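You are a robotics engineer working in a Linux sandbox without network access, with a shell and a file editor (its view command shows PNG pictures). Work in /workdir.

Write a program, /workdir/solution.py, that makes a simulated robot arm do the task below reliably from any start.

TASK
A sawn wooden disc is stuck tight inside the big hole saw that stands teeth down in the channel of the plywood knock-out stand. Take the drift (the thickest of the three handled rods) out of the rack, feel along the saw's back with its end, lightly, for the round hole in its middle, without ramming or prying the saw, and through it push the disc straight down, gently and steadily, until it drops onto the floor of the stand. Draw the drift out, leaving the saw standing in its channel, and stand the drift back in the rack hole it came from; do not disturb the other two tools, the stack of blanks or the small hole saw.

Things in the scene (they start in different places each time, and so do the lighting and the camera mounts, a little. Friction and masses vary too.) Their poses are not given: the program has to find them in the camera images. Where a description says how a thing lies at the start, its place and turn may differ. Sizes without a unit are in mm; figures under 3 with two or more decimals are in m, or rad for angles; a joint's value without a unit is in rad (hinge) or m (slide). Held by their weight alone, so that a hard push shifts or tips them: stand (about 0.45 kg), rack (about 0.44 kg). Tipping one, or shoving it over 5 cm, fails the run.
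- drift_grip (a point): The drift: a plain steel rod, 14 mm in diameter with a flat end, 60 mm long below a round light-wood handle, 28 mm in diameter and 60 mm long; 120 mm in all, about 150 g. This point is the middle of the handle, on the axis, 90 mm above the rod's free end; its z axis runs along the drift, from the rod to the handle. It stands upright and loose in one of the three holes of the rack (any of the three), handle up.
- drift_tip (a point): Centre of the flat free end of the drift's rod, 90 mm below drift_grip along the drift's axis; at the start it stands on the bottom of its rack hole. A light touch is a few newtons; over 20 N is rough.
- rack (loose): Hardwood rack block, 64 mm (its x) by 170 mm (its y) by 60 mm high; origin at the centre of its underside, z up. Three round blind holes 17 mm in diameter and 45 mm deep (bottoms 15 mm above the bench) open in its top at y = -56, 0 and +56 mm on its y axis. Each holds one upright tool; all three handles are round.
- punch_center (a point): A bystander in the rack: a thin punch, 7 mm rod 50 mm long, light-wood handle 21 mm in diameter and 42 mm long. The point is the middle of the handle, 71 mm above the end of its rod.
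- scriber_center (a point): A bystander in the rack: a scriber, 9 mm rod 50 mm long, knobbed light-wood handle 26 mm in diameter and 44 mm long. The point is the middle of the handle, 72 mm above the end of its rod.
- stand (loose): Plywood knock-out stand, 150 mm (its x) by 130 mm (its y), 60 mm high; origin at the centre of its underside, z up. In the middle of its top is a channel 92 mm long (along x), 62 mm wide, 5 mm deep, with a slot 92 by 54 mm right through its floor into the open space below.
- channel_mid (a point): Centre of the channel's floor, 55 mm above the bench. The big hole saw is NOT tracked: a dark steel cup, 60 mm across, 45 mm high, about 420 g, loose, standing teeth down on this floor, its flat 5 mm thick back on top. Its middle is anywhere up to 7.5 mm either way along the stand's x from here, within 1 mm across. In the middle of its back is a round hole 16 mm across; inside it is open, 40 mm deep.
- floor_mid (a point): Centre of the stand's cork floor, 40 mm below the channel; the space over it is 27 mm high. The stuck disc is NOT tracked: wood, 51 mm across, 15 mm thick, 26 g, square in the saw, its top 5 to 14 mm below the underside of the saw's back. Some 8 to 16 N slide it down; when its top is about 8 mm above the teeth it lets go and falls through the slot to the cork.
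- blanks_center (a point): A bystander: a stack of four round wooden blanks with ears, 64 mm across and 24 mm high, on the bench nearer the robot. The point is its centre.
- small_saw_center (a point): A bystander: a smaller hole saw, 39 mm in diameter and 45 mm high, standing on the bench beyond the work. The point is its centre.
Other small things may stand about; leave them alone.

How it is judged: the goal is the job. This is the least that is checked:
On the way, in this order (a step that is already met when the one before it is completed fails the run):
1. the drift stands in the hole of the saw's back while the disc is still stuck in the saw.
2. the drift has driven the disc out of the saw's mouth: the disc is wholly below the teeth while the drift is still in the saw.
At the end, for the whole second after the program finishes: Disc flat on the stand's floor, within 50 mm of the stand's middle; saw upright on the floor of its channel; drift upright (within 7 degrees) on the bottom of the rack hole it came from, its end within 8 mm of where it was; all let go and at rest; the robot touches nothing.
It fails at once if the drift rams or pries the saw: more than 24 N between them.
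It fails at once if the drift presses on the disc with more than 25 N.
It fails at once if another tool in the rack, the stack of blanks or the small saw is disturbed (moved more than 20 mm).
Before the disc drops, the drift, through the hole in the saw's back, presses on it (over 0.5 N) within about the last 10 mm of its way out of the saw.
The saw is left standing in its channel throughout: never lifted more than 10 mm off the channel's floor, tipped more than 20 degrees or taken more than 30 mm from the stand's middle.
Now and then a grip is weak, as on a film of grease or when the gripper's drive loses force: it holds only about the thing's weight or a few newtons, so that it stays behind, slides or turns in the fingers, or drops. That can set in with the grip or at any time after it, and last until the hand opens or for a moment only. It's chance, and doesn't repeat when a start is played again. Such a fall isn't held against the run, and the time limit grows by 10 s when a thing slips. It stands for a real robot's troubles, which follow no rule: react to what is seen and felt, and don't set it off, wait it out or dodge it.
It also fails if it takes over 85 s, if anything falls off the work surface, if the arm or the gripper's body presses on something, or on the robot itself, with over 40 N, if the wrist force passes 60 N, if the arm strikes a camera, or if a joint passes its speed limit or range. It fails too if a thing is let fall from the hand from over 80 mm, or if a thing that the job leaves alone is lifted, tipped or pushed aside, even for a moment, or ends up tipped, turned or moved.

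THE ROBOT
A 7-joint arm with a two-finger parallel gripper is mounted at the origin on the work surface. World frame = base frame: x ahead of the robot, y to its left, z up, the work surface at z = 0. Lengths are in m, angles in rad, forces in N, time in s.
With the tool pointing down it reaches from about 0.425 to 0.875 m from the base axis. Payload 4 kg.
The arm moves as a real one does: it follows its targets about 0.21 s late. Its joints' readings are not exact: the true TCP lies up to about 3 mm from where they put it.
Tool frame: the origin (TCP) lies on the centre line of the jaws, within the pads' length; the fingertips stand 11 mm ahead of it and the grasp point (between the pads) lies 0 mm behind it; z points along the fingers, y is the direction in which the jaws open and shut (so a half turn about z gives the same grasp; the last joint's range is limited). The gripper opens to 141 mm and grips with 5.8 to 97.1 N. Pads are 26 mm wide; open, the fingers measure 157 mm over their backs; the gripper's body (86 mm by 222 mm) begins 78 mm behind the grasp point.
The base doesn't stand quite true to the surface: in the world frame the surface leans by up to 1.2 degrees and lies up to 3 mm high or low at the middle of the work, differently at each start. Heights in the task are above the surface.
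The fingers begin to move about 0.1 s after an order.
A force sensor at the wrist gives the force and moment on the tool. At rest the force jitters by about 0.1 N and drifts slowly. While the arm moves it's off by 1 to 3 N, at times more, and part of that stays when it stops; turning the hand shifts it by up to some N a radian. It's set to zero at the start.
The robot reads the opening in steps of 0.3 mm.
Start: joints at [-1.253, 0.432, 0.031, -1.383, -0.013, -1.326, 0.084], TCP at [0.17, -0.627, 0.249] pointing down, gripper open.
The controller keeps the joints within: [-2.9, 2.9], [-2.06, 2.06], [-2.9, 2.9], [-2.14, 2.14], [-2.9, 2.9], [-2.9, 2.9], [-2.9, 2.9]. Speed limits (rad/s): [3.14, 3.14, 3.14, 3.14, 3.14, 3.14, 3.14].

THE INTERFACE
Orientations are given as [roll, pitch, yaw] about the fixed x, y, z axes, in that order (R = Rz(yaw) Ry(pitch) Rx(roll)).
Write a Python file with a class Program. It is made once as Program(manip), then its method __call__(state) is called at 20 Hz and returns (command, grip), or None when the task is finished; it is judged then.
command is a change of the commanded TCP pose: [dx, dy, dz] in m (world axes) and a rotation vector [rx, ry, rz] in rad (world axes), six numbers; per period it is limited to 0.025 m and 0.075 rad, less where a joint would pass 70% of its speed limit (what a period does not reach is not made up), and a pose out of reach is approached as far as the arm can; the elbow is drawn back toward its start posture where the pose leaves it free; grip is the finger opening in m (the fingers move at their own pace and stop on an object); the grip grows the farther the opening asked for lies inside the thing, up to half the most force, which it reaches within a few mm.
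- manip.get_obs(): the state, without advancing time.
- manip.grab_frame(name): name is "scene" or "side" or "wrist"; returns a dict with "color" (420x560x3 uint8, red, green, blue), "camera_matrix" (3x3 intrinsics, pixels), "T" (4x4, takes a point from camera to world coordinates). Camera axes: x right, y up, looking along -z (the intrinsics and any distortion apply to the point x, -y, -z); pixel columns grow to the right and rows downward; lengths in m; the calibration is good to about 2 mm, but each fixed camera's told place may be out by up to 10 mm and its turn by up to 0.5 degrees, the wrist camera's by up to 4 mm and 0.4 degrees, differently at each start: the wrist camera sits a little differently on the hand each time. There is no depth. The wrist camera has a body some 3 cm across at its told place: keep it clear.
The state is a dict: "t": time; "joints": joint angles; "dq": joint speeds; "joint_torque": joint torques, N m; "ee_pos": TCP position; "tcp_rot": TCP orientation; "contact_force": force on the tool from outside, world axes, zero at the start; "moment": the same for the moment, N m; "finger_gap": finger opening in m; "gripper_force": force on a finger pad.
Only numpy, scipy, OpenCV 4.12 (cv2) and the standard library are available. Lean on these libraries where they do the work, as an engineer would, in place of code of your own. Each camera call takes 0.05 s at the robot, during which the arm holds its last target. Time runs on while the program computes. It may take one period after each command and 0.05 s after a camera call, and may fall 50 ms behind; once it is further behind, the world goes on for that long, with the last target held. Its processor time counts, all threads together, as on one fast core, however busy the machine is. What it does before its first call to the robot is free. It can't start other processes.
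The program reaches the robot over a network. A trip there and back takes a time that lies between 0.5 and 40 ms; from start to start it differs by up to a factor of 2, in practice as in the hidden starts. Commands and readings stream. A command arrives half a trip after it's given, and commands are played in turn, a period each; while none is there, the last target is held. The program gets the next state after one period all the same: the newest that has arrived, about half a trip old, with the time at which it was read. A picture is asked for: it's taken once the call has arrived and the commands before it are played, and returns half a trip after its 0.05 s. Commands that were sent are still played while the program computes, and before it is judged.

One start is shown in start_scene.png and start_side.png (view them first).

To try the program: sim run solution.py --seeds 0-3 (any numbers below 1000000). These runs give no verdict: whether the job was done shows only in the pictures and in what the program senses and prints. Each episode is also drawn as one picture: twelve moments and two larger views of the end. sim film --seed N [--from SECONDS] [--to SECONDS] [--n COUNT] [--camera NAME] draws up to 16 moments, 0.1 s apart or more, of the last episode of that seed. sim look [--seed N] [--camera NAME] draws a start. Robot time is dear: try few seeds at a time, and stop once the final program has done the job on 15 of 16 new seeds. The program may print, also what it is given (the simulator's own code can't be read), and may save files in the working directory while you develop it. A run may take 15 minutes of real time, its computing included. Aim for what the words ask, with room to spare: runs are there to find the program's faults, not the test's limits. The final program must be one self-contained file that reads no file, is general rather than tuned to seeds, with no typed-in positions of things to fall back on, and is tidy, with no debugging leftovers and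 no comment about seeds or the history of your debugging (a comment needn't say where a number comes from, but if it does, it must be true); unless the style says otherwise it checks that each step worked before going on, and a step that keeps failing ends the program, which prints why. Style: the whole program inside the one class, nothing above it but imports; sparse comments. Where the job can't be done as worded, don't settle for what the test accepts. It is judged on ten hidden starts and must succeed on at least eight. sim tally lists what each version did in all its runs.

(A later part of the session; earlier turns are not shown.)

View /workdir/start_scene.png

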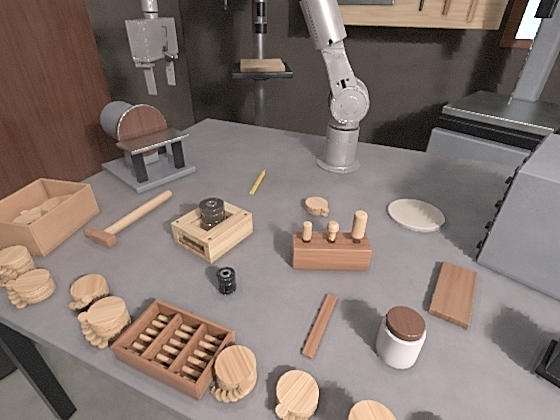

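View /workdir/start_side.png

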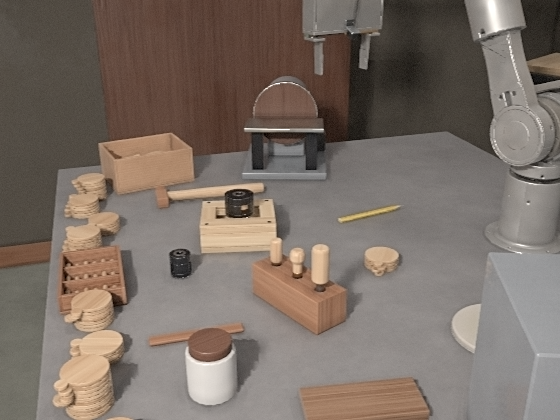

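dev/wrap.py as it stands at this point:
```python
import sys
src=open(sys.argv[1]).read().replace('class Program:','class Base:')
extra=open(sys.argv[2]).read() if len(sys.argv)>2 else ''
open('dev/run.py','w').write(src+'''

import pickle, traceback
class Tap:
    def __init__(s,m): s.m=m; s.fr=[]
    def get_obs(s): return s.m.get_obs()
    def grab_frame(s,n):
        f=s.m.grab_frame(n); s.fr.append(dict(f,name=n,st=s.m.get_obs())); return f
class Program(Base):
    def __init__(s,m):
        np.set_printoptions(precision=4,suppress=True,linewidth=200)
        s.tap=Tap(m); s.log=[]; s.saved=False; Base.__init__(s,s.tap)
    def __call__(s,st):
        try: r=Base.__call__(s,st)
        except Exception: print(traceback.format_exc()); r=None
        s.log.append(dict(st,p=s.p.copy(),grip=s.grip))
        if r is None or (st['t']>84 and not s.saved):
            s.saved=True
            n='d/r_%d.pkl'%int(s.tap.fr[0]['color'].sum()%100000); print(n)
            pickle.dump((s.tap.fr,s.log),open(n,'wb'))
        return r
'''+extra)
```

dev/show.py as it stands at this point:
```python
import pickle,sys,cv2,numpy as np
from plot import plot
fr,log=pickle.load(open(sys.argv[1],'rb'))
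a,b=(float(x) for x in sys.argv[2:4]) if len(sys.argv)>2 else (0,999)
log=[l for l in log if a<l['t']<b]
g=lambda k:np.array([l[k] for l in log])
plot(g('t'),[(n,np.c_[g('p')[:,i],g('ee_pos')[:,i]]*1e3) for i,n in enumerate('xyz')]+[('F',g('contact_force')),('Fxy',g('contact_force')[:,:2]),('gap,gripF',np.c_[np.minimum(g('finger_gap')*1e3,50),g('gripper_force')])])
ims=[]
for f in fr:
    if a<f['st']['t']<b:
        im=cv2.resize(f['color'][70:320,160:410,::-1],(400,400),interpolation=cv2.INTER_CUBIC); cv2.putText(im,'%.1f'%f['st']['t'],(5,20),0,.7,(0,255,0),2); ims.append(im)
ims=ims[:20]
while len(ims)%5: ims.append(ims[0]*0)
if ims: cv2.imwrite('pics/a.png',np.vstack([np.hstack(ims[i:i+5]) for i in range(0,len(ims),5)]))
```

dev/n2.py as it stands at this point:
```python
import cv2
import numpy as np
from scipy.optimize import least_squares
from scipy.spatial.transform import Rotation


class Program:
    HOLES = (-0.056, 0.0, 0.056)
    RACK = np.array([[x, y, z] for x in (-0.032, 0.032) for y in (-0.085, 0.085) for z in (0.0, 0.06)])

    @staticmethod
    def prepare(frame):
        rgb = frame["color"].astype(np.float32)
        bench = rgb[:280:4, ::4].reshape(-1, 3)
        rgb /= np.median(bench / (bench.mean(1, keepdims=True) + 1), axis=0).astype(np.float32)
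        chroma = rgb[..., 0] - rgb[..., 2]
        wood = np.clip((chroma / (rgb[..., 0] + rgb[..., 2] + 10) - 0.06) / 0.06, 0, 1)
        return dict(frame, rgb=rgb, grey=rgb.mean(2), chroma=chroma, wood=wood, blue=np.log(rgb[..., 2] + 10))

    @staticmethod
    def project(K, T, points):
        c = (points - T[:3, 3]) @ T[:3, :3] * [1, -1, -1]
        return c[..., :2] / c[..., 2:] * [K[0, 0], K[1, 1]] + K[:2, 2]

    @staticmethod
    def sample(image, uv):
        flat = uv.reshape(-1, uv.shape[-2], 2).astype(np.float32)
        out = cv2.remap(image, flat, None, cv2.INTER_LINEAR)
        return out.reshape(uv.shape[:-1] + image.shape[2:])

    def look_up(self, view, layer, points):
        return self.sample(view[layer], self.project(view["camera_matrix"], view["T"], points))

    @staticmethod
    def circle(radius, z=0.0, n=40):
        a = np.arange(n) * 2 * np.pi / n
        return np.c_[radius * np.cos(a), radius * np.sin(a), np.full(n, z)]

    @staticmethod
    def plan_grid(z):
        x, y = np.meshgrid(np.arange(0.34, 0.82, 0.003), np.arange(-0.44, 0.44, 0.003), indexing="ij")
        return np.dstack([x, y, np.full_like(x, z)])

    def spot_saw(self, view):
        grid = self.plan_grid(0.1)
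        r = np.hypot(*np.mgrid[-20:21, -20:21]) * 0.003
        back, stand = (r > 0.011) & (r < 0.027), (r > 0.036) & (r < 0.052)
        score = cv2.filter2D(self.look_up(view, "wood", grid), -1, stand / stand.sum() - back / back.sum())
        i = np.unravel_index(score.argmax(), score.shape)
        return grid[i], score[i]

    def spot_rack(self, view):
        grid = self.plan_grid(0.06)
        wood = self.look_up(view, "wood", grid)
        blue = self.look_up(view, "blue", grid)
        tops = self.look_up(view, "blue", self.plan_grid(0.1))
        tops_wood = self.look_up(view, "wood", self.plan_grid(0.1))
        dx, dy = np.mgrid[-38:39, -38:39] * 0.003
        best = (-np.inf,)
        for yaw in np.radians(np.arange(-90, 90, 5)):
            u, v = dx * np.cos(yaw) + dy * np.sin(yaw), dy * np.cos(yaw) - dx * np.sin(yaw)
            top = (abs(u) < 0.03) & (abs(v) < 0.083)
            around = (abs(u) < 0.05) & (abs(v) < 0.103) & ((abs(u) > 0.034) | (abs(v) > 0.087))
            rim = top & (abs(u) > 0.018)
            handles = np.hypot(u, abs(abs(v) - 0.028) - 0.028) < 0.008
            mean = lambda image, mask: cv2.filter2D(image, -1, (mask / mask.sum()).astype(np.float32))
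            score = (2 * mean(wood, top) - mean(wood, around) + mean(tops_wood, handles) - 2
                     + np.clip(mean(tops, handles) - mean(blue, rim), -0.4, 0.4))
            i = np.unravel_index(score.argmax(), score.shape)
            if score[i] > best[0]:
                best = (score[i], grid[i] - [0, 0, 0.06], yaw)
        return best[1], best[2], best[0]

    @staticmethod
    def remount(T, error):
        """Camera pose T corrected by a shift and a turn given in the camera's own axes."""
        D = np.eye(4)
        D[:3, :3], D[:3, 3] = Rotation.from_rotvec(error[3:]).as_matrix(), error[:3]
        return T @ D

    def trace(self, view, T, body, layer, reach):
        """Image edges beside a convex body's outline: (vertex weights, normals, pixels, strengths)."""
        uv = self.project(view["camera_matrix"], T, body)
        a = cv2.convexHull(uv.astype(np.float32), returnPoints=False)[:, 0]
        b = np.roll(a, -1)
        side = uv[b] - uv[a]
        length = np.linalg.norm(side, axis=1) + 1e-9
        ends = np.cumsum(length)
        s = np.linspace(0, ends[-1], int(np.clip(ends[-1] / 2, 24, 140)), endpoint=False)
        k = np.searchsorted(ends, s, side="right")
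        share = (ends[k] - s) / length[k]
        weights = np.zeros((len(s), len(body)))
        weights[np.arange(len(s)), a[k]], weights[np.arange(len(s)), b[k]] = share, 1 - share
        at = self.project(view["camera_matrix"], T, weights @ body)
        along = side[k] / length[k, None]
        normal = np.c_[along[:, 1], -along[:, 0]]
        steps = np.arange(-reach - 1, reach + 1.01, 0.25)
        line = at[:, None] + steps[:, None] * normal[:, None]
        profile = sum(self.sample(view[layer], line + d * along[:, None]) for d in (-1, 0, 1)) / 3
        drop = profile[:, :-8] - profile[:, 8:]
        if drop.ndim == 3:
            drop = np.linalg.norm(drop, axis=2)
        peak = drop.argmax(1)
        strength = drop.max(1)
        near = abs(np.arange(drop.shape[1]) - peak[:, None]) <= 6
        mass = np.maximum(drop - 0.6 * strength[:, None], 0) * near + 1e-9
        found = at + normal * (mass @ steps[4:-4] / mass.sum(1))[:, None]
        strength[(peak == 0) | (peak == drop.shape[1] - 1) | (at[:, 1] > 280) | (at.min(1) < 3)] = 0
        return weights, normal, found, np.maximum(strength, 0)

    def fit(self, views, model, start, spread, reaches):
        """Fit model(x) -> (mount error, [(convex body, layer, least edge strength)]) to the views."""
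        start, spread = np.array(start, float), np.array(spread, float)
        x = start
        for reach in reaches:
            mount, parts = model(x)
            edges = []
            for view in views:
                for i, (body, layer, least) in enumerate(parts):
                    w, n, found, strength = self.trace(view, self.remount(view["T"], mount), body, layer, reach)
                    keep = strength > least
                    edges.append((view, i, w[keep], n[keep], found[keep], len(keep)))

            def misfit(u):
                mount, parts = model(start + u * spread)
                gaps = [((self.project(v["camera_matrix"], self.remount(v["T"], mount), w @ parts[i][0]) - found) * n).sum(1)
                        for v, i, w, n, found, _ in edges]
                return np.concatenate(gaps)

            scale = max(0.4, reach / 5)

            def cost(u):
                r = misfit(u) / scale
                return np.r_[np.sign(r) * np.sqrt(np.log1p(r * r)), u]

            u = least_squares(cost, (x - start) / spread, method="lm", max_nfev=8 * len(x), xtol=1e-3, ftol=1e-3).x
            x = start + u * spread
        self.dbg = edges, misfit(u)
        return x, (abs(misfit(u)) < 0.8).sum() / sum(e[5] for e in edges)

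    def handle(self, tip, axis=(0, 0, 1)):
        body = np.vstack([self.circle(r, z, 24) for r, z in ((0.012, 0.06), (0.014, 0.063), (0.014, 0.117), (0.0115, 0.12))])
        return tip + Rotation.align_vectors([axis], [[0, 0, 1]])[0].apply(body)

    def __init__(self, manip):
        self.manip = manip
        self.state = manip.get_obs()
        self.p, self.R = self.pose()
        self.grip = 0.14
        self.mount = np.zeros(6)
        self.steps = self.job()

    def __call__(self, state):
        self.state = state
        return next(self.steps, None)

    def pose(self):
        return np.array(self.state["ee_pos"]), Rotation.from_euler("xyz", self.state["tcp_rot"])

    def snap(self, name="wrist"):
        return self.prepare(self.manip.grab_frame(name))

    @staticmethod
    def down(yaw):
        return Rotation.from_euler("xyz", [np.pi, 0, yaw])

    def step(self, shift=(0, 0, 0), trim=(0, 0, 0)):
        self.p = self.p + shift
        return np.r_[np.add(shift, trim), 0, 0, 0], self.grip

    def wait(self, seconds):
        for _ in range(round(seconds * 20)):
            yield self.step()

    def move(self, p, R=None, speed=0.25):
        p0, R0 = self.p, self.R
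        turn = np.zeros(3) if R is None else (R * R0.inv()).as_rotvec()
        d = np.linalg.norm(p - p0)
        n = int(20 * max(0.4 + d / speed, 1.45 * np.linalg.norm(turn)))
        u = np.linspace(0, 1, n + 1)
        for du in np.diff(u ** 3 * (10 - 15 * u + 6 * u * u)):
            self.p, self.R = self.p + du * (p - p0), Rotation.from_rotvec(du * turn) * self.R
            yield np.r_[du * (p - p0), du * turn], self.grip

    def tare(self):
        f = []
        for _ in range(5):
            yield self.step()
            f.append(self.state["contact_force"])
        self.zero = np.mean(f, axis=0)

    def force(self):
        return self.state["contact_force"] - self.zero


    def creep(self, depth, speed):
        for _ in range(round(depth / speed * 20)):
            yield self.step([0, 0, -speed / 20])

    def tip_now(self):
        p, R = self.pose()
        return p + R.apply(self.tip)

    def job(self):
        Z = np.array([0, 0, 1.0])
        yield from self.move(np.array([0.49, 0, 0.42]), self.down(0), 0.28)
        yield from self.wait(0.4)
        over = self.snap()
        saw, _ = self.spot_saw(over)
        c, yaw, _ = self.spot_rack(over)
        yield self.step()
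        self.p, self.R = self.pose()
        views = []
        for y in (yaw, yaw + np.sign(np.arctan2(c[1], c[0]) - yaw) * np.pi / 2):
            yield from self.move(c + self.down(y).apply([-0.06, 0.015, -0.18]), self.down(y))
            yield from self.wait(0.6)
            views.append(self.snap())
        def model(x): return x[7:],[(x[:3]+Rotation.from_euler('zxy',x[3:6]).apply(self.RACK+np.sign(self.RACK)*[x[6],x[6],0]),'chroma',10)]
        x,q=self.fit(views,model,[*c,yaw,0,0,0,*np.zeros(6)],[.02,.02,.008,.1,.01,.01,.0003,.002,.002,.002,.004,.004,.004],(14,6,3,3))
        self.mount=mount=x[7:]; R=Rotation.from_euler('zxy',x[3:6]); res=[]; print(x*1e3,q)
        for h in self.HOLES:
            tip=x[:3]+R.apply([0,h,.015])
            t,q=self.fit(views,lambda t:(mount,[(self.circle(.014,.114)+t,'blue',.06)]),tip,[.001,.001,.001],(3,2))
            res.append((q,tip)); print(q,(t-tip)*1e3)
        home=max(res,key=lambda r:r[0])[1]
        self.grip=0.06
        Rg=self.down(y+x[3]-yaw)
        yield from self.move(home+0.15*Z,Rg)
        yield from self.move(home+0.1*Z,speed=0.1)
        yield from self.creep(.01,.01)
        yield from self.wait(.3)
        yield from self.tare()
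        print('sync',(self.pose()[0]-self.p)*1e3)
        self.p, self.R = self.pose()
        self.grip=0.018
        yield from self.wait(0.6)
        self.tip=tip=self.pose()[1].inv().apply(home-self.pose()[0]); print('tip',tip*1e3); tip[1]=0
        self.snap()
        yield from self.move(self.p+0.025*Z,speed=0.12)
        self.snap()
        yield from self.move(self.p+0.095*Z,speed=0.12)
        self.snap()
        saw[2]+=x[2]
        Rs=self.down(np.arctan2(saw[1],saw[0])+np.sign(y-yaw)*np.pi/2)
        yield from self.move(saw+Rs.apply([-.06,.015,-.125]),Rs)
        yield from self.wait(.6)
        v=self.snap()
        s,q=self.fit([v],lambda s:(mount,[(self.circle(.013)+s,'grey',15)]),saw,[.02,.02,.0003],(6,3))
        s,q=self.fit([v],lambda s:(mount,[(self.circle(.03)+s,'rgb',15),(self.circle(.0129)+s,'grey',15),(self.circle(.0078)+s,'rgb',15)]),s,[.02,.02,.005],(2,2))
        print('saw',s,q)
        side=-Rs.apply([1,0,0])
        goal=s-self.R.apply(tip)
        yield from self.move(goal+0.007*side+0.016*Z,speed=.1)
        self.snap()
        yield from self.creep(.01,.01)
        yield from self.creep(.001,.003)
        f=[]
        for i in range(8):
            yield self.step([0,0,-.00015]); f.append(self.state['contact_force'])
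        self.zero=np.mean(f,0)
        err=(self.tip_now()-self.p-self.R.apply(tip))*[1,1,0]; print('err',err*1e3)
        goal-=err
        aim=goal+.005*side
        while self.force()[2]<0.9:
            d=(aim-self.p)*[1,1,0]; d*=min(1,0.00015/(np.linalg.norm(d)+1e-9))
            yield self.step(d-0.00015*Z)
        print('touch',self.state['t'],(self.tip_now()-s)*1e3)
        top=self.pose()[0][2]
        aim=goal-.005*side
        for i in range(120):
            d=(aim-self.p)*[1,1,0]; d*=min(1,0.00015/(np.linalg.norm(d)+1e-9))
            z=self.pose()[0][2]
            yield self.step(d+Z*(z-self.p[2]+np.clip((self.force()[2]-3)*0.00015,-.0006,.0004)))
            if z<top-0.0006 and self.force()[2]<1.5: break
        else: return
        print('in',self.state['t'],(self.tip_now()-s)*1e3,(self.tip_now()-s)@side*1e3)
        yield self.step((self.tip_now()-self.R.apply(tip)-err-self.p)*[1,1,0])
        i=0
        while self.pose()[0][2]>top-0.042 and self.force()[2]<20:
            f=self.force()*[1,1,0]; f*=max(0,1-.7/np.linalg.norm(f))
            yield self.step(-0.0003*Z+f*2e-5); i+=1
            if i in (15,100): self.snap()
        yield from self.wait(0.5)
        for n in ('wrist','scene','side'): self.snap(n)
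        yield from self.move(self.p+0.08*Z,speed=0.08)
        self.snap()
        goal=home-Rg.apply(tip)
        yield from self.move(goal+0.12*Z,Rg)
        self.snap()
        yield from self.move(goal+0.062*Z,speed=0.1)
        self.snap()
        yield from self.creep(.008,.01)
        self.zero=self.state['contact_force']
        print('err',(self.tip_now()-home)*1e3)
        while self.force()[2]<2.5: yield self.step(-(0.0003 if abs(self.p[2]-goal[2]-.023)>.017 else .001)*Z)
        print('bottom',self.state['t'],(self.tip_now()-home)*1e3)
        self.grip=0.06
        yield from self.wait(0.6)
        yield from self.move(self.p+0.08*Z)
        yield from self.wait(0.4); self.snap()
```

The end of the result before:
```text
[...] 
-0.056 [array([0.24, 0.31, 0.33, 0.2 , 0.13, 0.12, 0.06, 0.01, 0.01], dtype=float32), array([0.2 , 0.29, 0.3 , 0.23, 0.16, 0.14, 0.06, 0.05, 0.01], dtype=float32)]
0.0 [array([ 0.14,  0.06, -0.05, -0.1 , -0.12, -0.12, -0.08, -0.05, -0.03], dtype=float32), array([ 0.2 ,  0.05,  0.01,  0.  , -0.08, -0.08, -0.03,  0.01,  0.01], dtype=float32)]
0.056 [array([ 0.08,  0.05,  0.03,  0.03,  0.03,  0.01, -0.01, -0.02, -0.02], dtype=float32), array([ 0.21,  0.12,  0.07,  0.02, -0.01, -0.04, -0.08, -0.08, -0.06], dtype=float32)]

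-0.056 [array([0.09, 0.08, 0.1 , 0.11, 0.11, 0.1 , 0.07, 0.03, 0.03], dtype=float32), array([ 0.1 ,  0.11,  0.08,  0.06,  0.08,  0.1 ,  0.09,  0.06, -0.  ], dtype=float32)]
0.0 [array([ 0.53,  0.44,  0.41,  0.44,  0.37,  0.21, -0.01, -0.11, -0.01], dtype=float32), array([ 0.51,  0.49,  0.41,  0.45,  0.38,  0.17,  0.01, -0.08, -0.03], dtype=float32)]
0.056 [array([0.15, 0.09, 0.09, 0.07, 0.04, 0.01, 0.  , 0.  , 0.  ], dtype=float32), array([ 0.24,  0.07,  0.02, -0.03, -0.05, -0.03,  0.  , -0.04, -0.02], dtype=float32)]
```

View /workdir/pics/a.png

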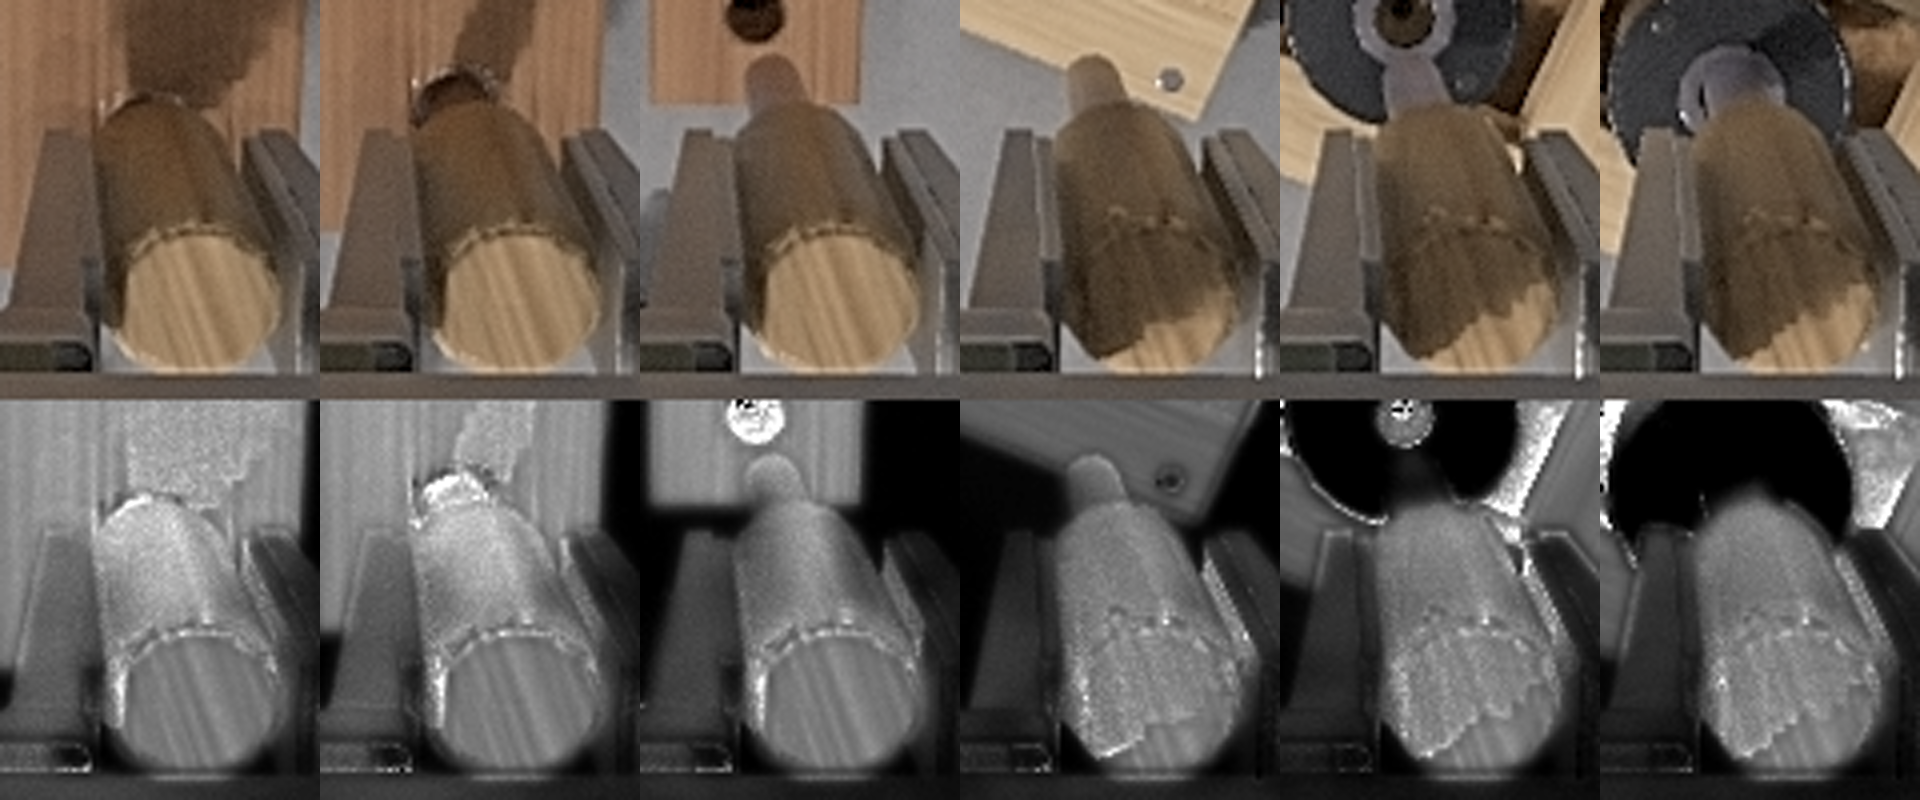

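```bash
cd /workdir; python3 - <<'E'
s=open('dev/n2.py').read()
a=s.index("        aim=goal-.005*side"); b=s.index("        print('in'")
s=s[:a]+'''        aim=goal-.005*side
        lead=0.0001
        for i in range(160):
            z=self.pose()[0][2]; f=self.force()[2]
            lead=np.clip(lead+(3-f)*(2.5e-5 if f<1 else 1e-5),-.001,.001)
            d=(aim-self.p)*[1,1,0]; d*=min(1,0.00015/(np.linalg.norm(d)+1e-9))*(f>1)
            yield self.step(d+Z*(z-self.p[2]-lead+np.clip((f-3)*0.00012,-.0006,.0006)))
            if z<top-0.003 and f<2: break
        else: return
'''+s[b:]
s=s.replace("        yield self.step((self.tip_now()-self.R.apply(tip)-err-self.p)*[1,1,0])\n","")
s=s.replace("self.force()[2]<20","self.force()[2]<19")
a=s.index("            t,q=self.fit(views,lambda t"); b=s.index("        home=max")
s=s[:a]+'''            q=[np.clip(self.look_up(v,'blue',tip+self.circle(.0105,.119))-self.look_up(v,'blue',tip+self.circle(.015,.117)),-.3,.3).mean() for v in [dict(v,T=self.remount(v['T'],mount)) for v in [over]+views]]
            res.append((sum(q),tip)); print(np.array(q))
'''+s[b:]
s=s.replace("        self.p, self.R = self.pose()\n        self.grip=0.018","        self.grip=0.018")
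s=s.replace("        yield from self.move(home+0.1*Z,speed=0.1)","        self.snap()\n        yield from self.move(home+0.1*Z,speed=0.1)")
s=s.replace("        self.snap()\n        yield from self.move(self.p+0.025","        self.snap(); self.tap.fr[-1].update(mount=mount,tip=tip,home=home)\n        yield from self.move(self.p+0.025")
open('dev/n3.py','w').write(s)
E
python3 dev/wrap.py dev/n3.py; sim run dev/run.py --seeds 6-9; python3 dev/show.py $(ls -t d/r_*|head -1) 20 60
```

View /workdir/pics/p.png

```text
seed 6: ran (44.18 s, 0.38 s of it while the program computed)
  peaks (forces smoothed over 0.04 s; joint_speed as a share of its limit): {'wrist_N': 6.02, 'joint_speed': 0.43}
  printed:
    [ 615.7406  185.2958    4.6424 -301.4375   -0.9155    6.5328   -0.2359    0.2857   -0.4167   -0.4114    0.1335   -0.9488   -0.1638] 0.9285714285714286
    [0.0547 0.1281 0.1227]
    [0.0602 0.0823 0.0604]
    [0.0344 0.0026 0.0613]
    sync [-0.6063 -0.1807 -0.5296]
    tip [ 0.0663  0.3281 89.5094]
    saw [ 0.5425 -0.0817  0.1048] 0.8954248366013072
    err [ 0.2741 -0.1035  0.    ]
    touch 21.3667 [-0.6583 -4.5782 -0.1449]
    in 23.5667 [ 0.2441  0.225  -3.6311] -0.25828139907925274
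    err [ 0.2578  0.1218 56.4264]
    bottom 41.075 [ 0.3897  0.1292 -0.0357]
    d/r_72551.pkl
seed 7: ran (42.17 s, 0.42 s of it while the program computed)
  peaks (forces smoothed over 0.04 s; joint_speed as a share of its limit): {'wrist_N': 5.09, 'joint_speed': 0.45}
  printed:
    [ 459.9398 -156.8411   -0.707   -68.7392    6.6748   -3.6595   -0.2187    1.7104   -0.2029   -0.0102    0.1832   -2.5387   -0.5465] 0.9464285714285714
    [-0.0036 -0.0238 -0.0036]
    [0.052  0.0824 0.0587]
    [0.0725 0.2377 0.2005]
    sync [0.0147 0.0146 0.0437]
    tip [ 0.0174  0.0546 90.0183]
    saw [0.5405 0.2071 0.1057] 0.9044585987261147
    err [0.001  0.0391 0.    ]
    touch 21.7083 [-1.7733  4.6577 -0.235 ]
    in 24.6083 [-0.0088  0.4146 -3.5378] 0.38958583260005847
    err [ 0.0561  0.5867 56.3505]
    bottom 39.05 [ 0.0377 -0.0579 44.5988]
    d/r_43827.pkl
seed 8: ran (44.97 s, 0.43 s of it while the program computed)
  peaks (forces smoothed over 0.04 s; joint_speed as a share of its limit): {'wrist_N': 6.36, 'joint_speed': 0.43}
  printed:
    [564.2455  48.4796   0.1805 -69.752    0.6131   7.2729  -0.2197   1.203    0.2603   0.0548  -0.3782  -1.9764  -0.4349] 1.0
    [-0.0155 -0.0004 -0.0326]
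    [0.2922 0.2723 0.1881]
    [0.0892 0.0256 0.081 ]
    sync [-0.643   1.3182 -0.4857]
    tip [-1.422   0.4997 89.5292]
    saw [ 0.4131 -0.1678  0.1027] 0.8571428571428571
    err [0.2143 1.3874 0.    ]
    touch 21.75 [-1.8302 -4.5715 -1.4333]
    in 24.3 [-0.163  -0.7484 -4.832 ] 0.7551789716294169
    err [ 0.225   1.4786 56.2512]
    bottom 41.8833 [ 0.3398  1.3098 -0.1228]
    d/r_1051.pkl
seed 9: ran (45.56 s, 0.42 s of it while the program computed)
  peaks (forces smoothed over 0.04 s; joint_speed as a share of its limit): {'wrist_N': 6.86, 'joint_speed': 0.43}
  printed:
    [ 589.0895 -140.7542   -0.2765  184.4362   -5.9165    0.5666   -0.0045   -0.144    -1.0497   -0.261    -2.2298    0.523     0.0774] 0.9964285714285714
    [-0.0328 -0.0234  0.0064]
    [0.067  0.1104 0.1556]
    [-0.0441  0.014   0.0666]
    sync [ 0.4356  0.4924 -0.328 ]
    tip [ 0.2481  0.343  88.9647]
    saw [0.6221 0.1878 0.0966] 0.8552631578947368
    err [0.5994 0.4086 0.    ]
    touch 21.6083 [-1.3681  4.7755  0.291 ]
    in 24.6083 [ 0.2322  0.1365 -3.0512] 0.06498129581603417
    err [ 0.5836  0.3713 56.2978]
    bottom 42.4583 [ 0.6958  0.2388 -0.0144]
    d/r_50410.pkl
seed 6 drawn, picture: /workdir/pics/film_22_6.png
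seed 7 drawn, picture: /workdir/pics/film_22_7.png
seed 8 drawn, picture: /workdir/pics/film_22_8.png
seed 9 drawn, picture: /workdir/pics/film_22_9.png
4 run
```

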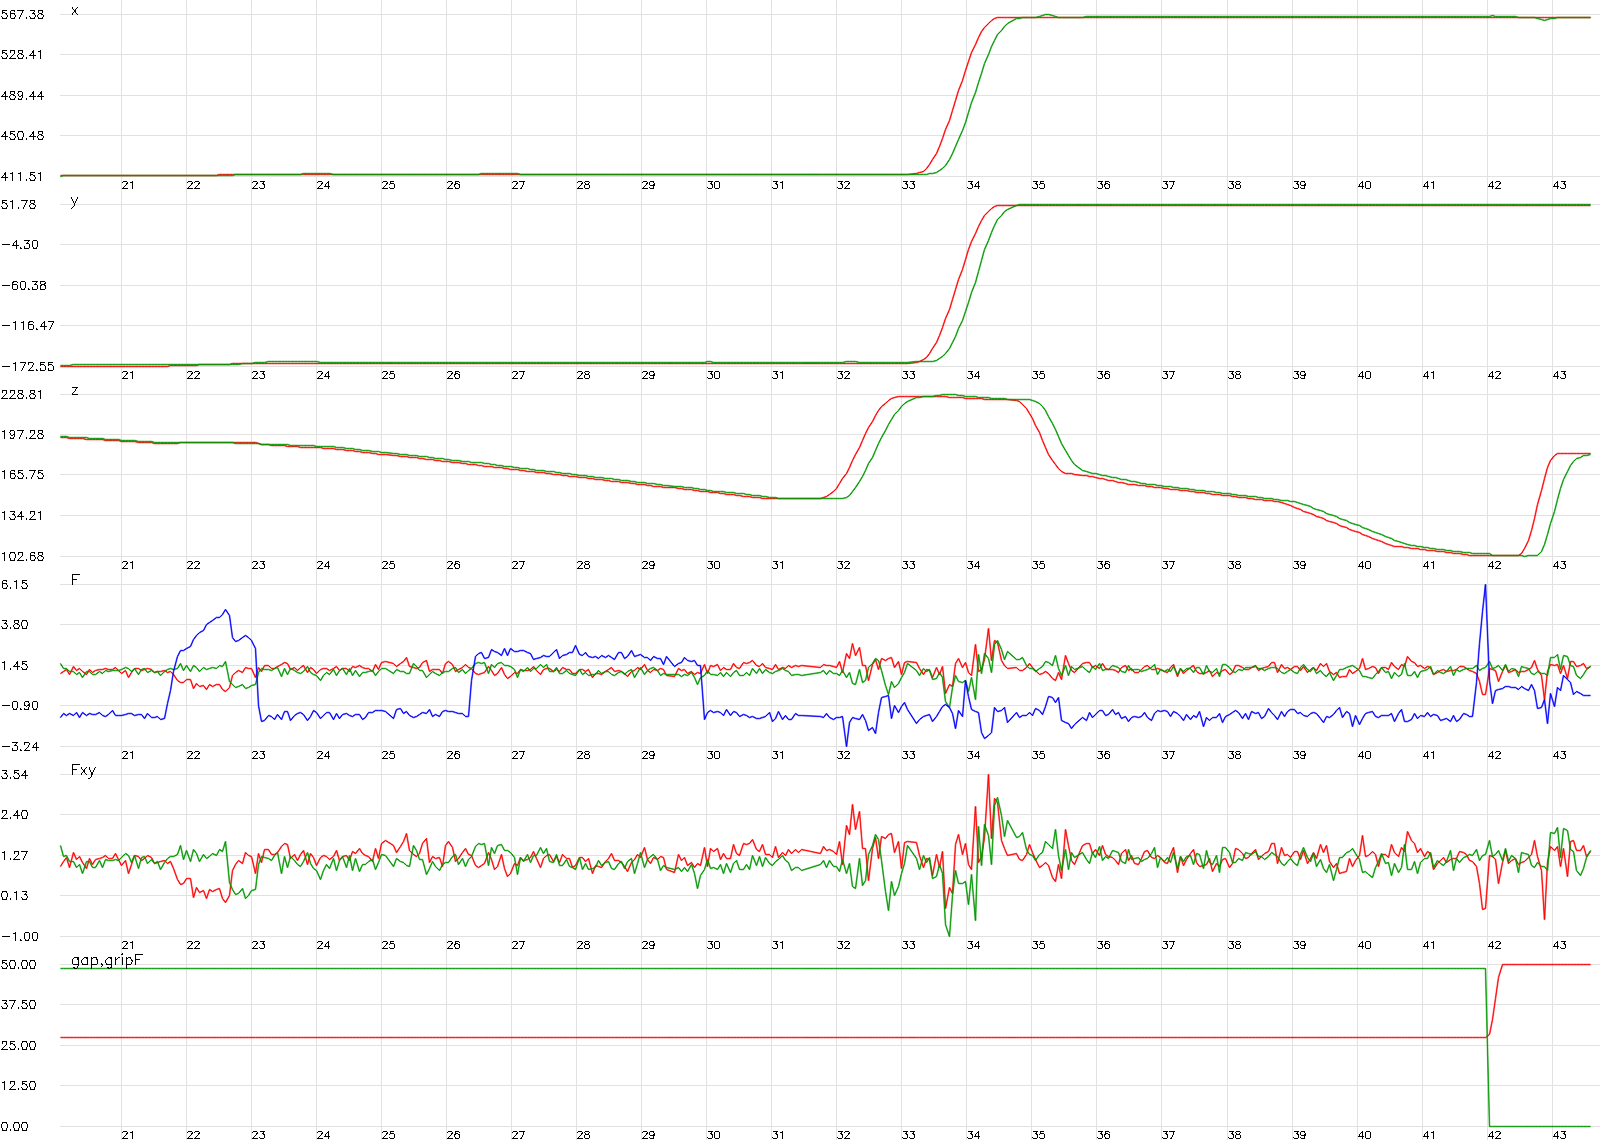

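View /workdir/pics/film_22_7.png

```bash
cd /workdir; python3 dev/show.py d/r_43827.pkl 9 60
```

View /workdir/pics/p.png

View /workdir/pics/a.png

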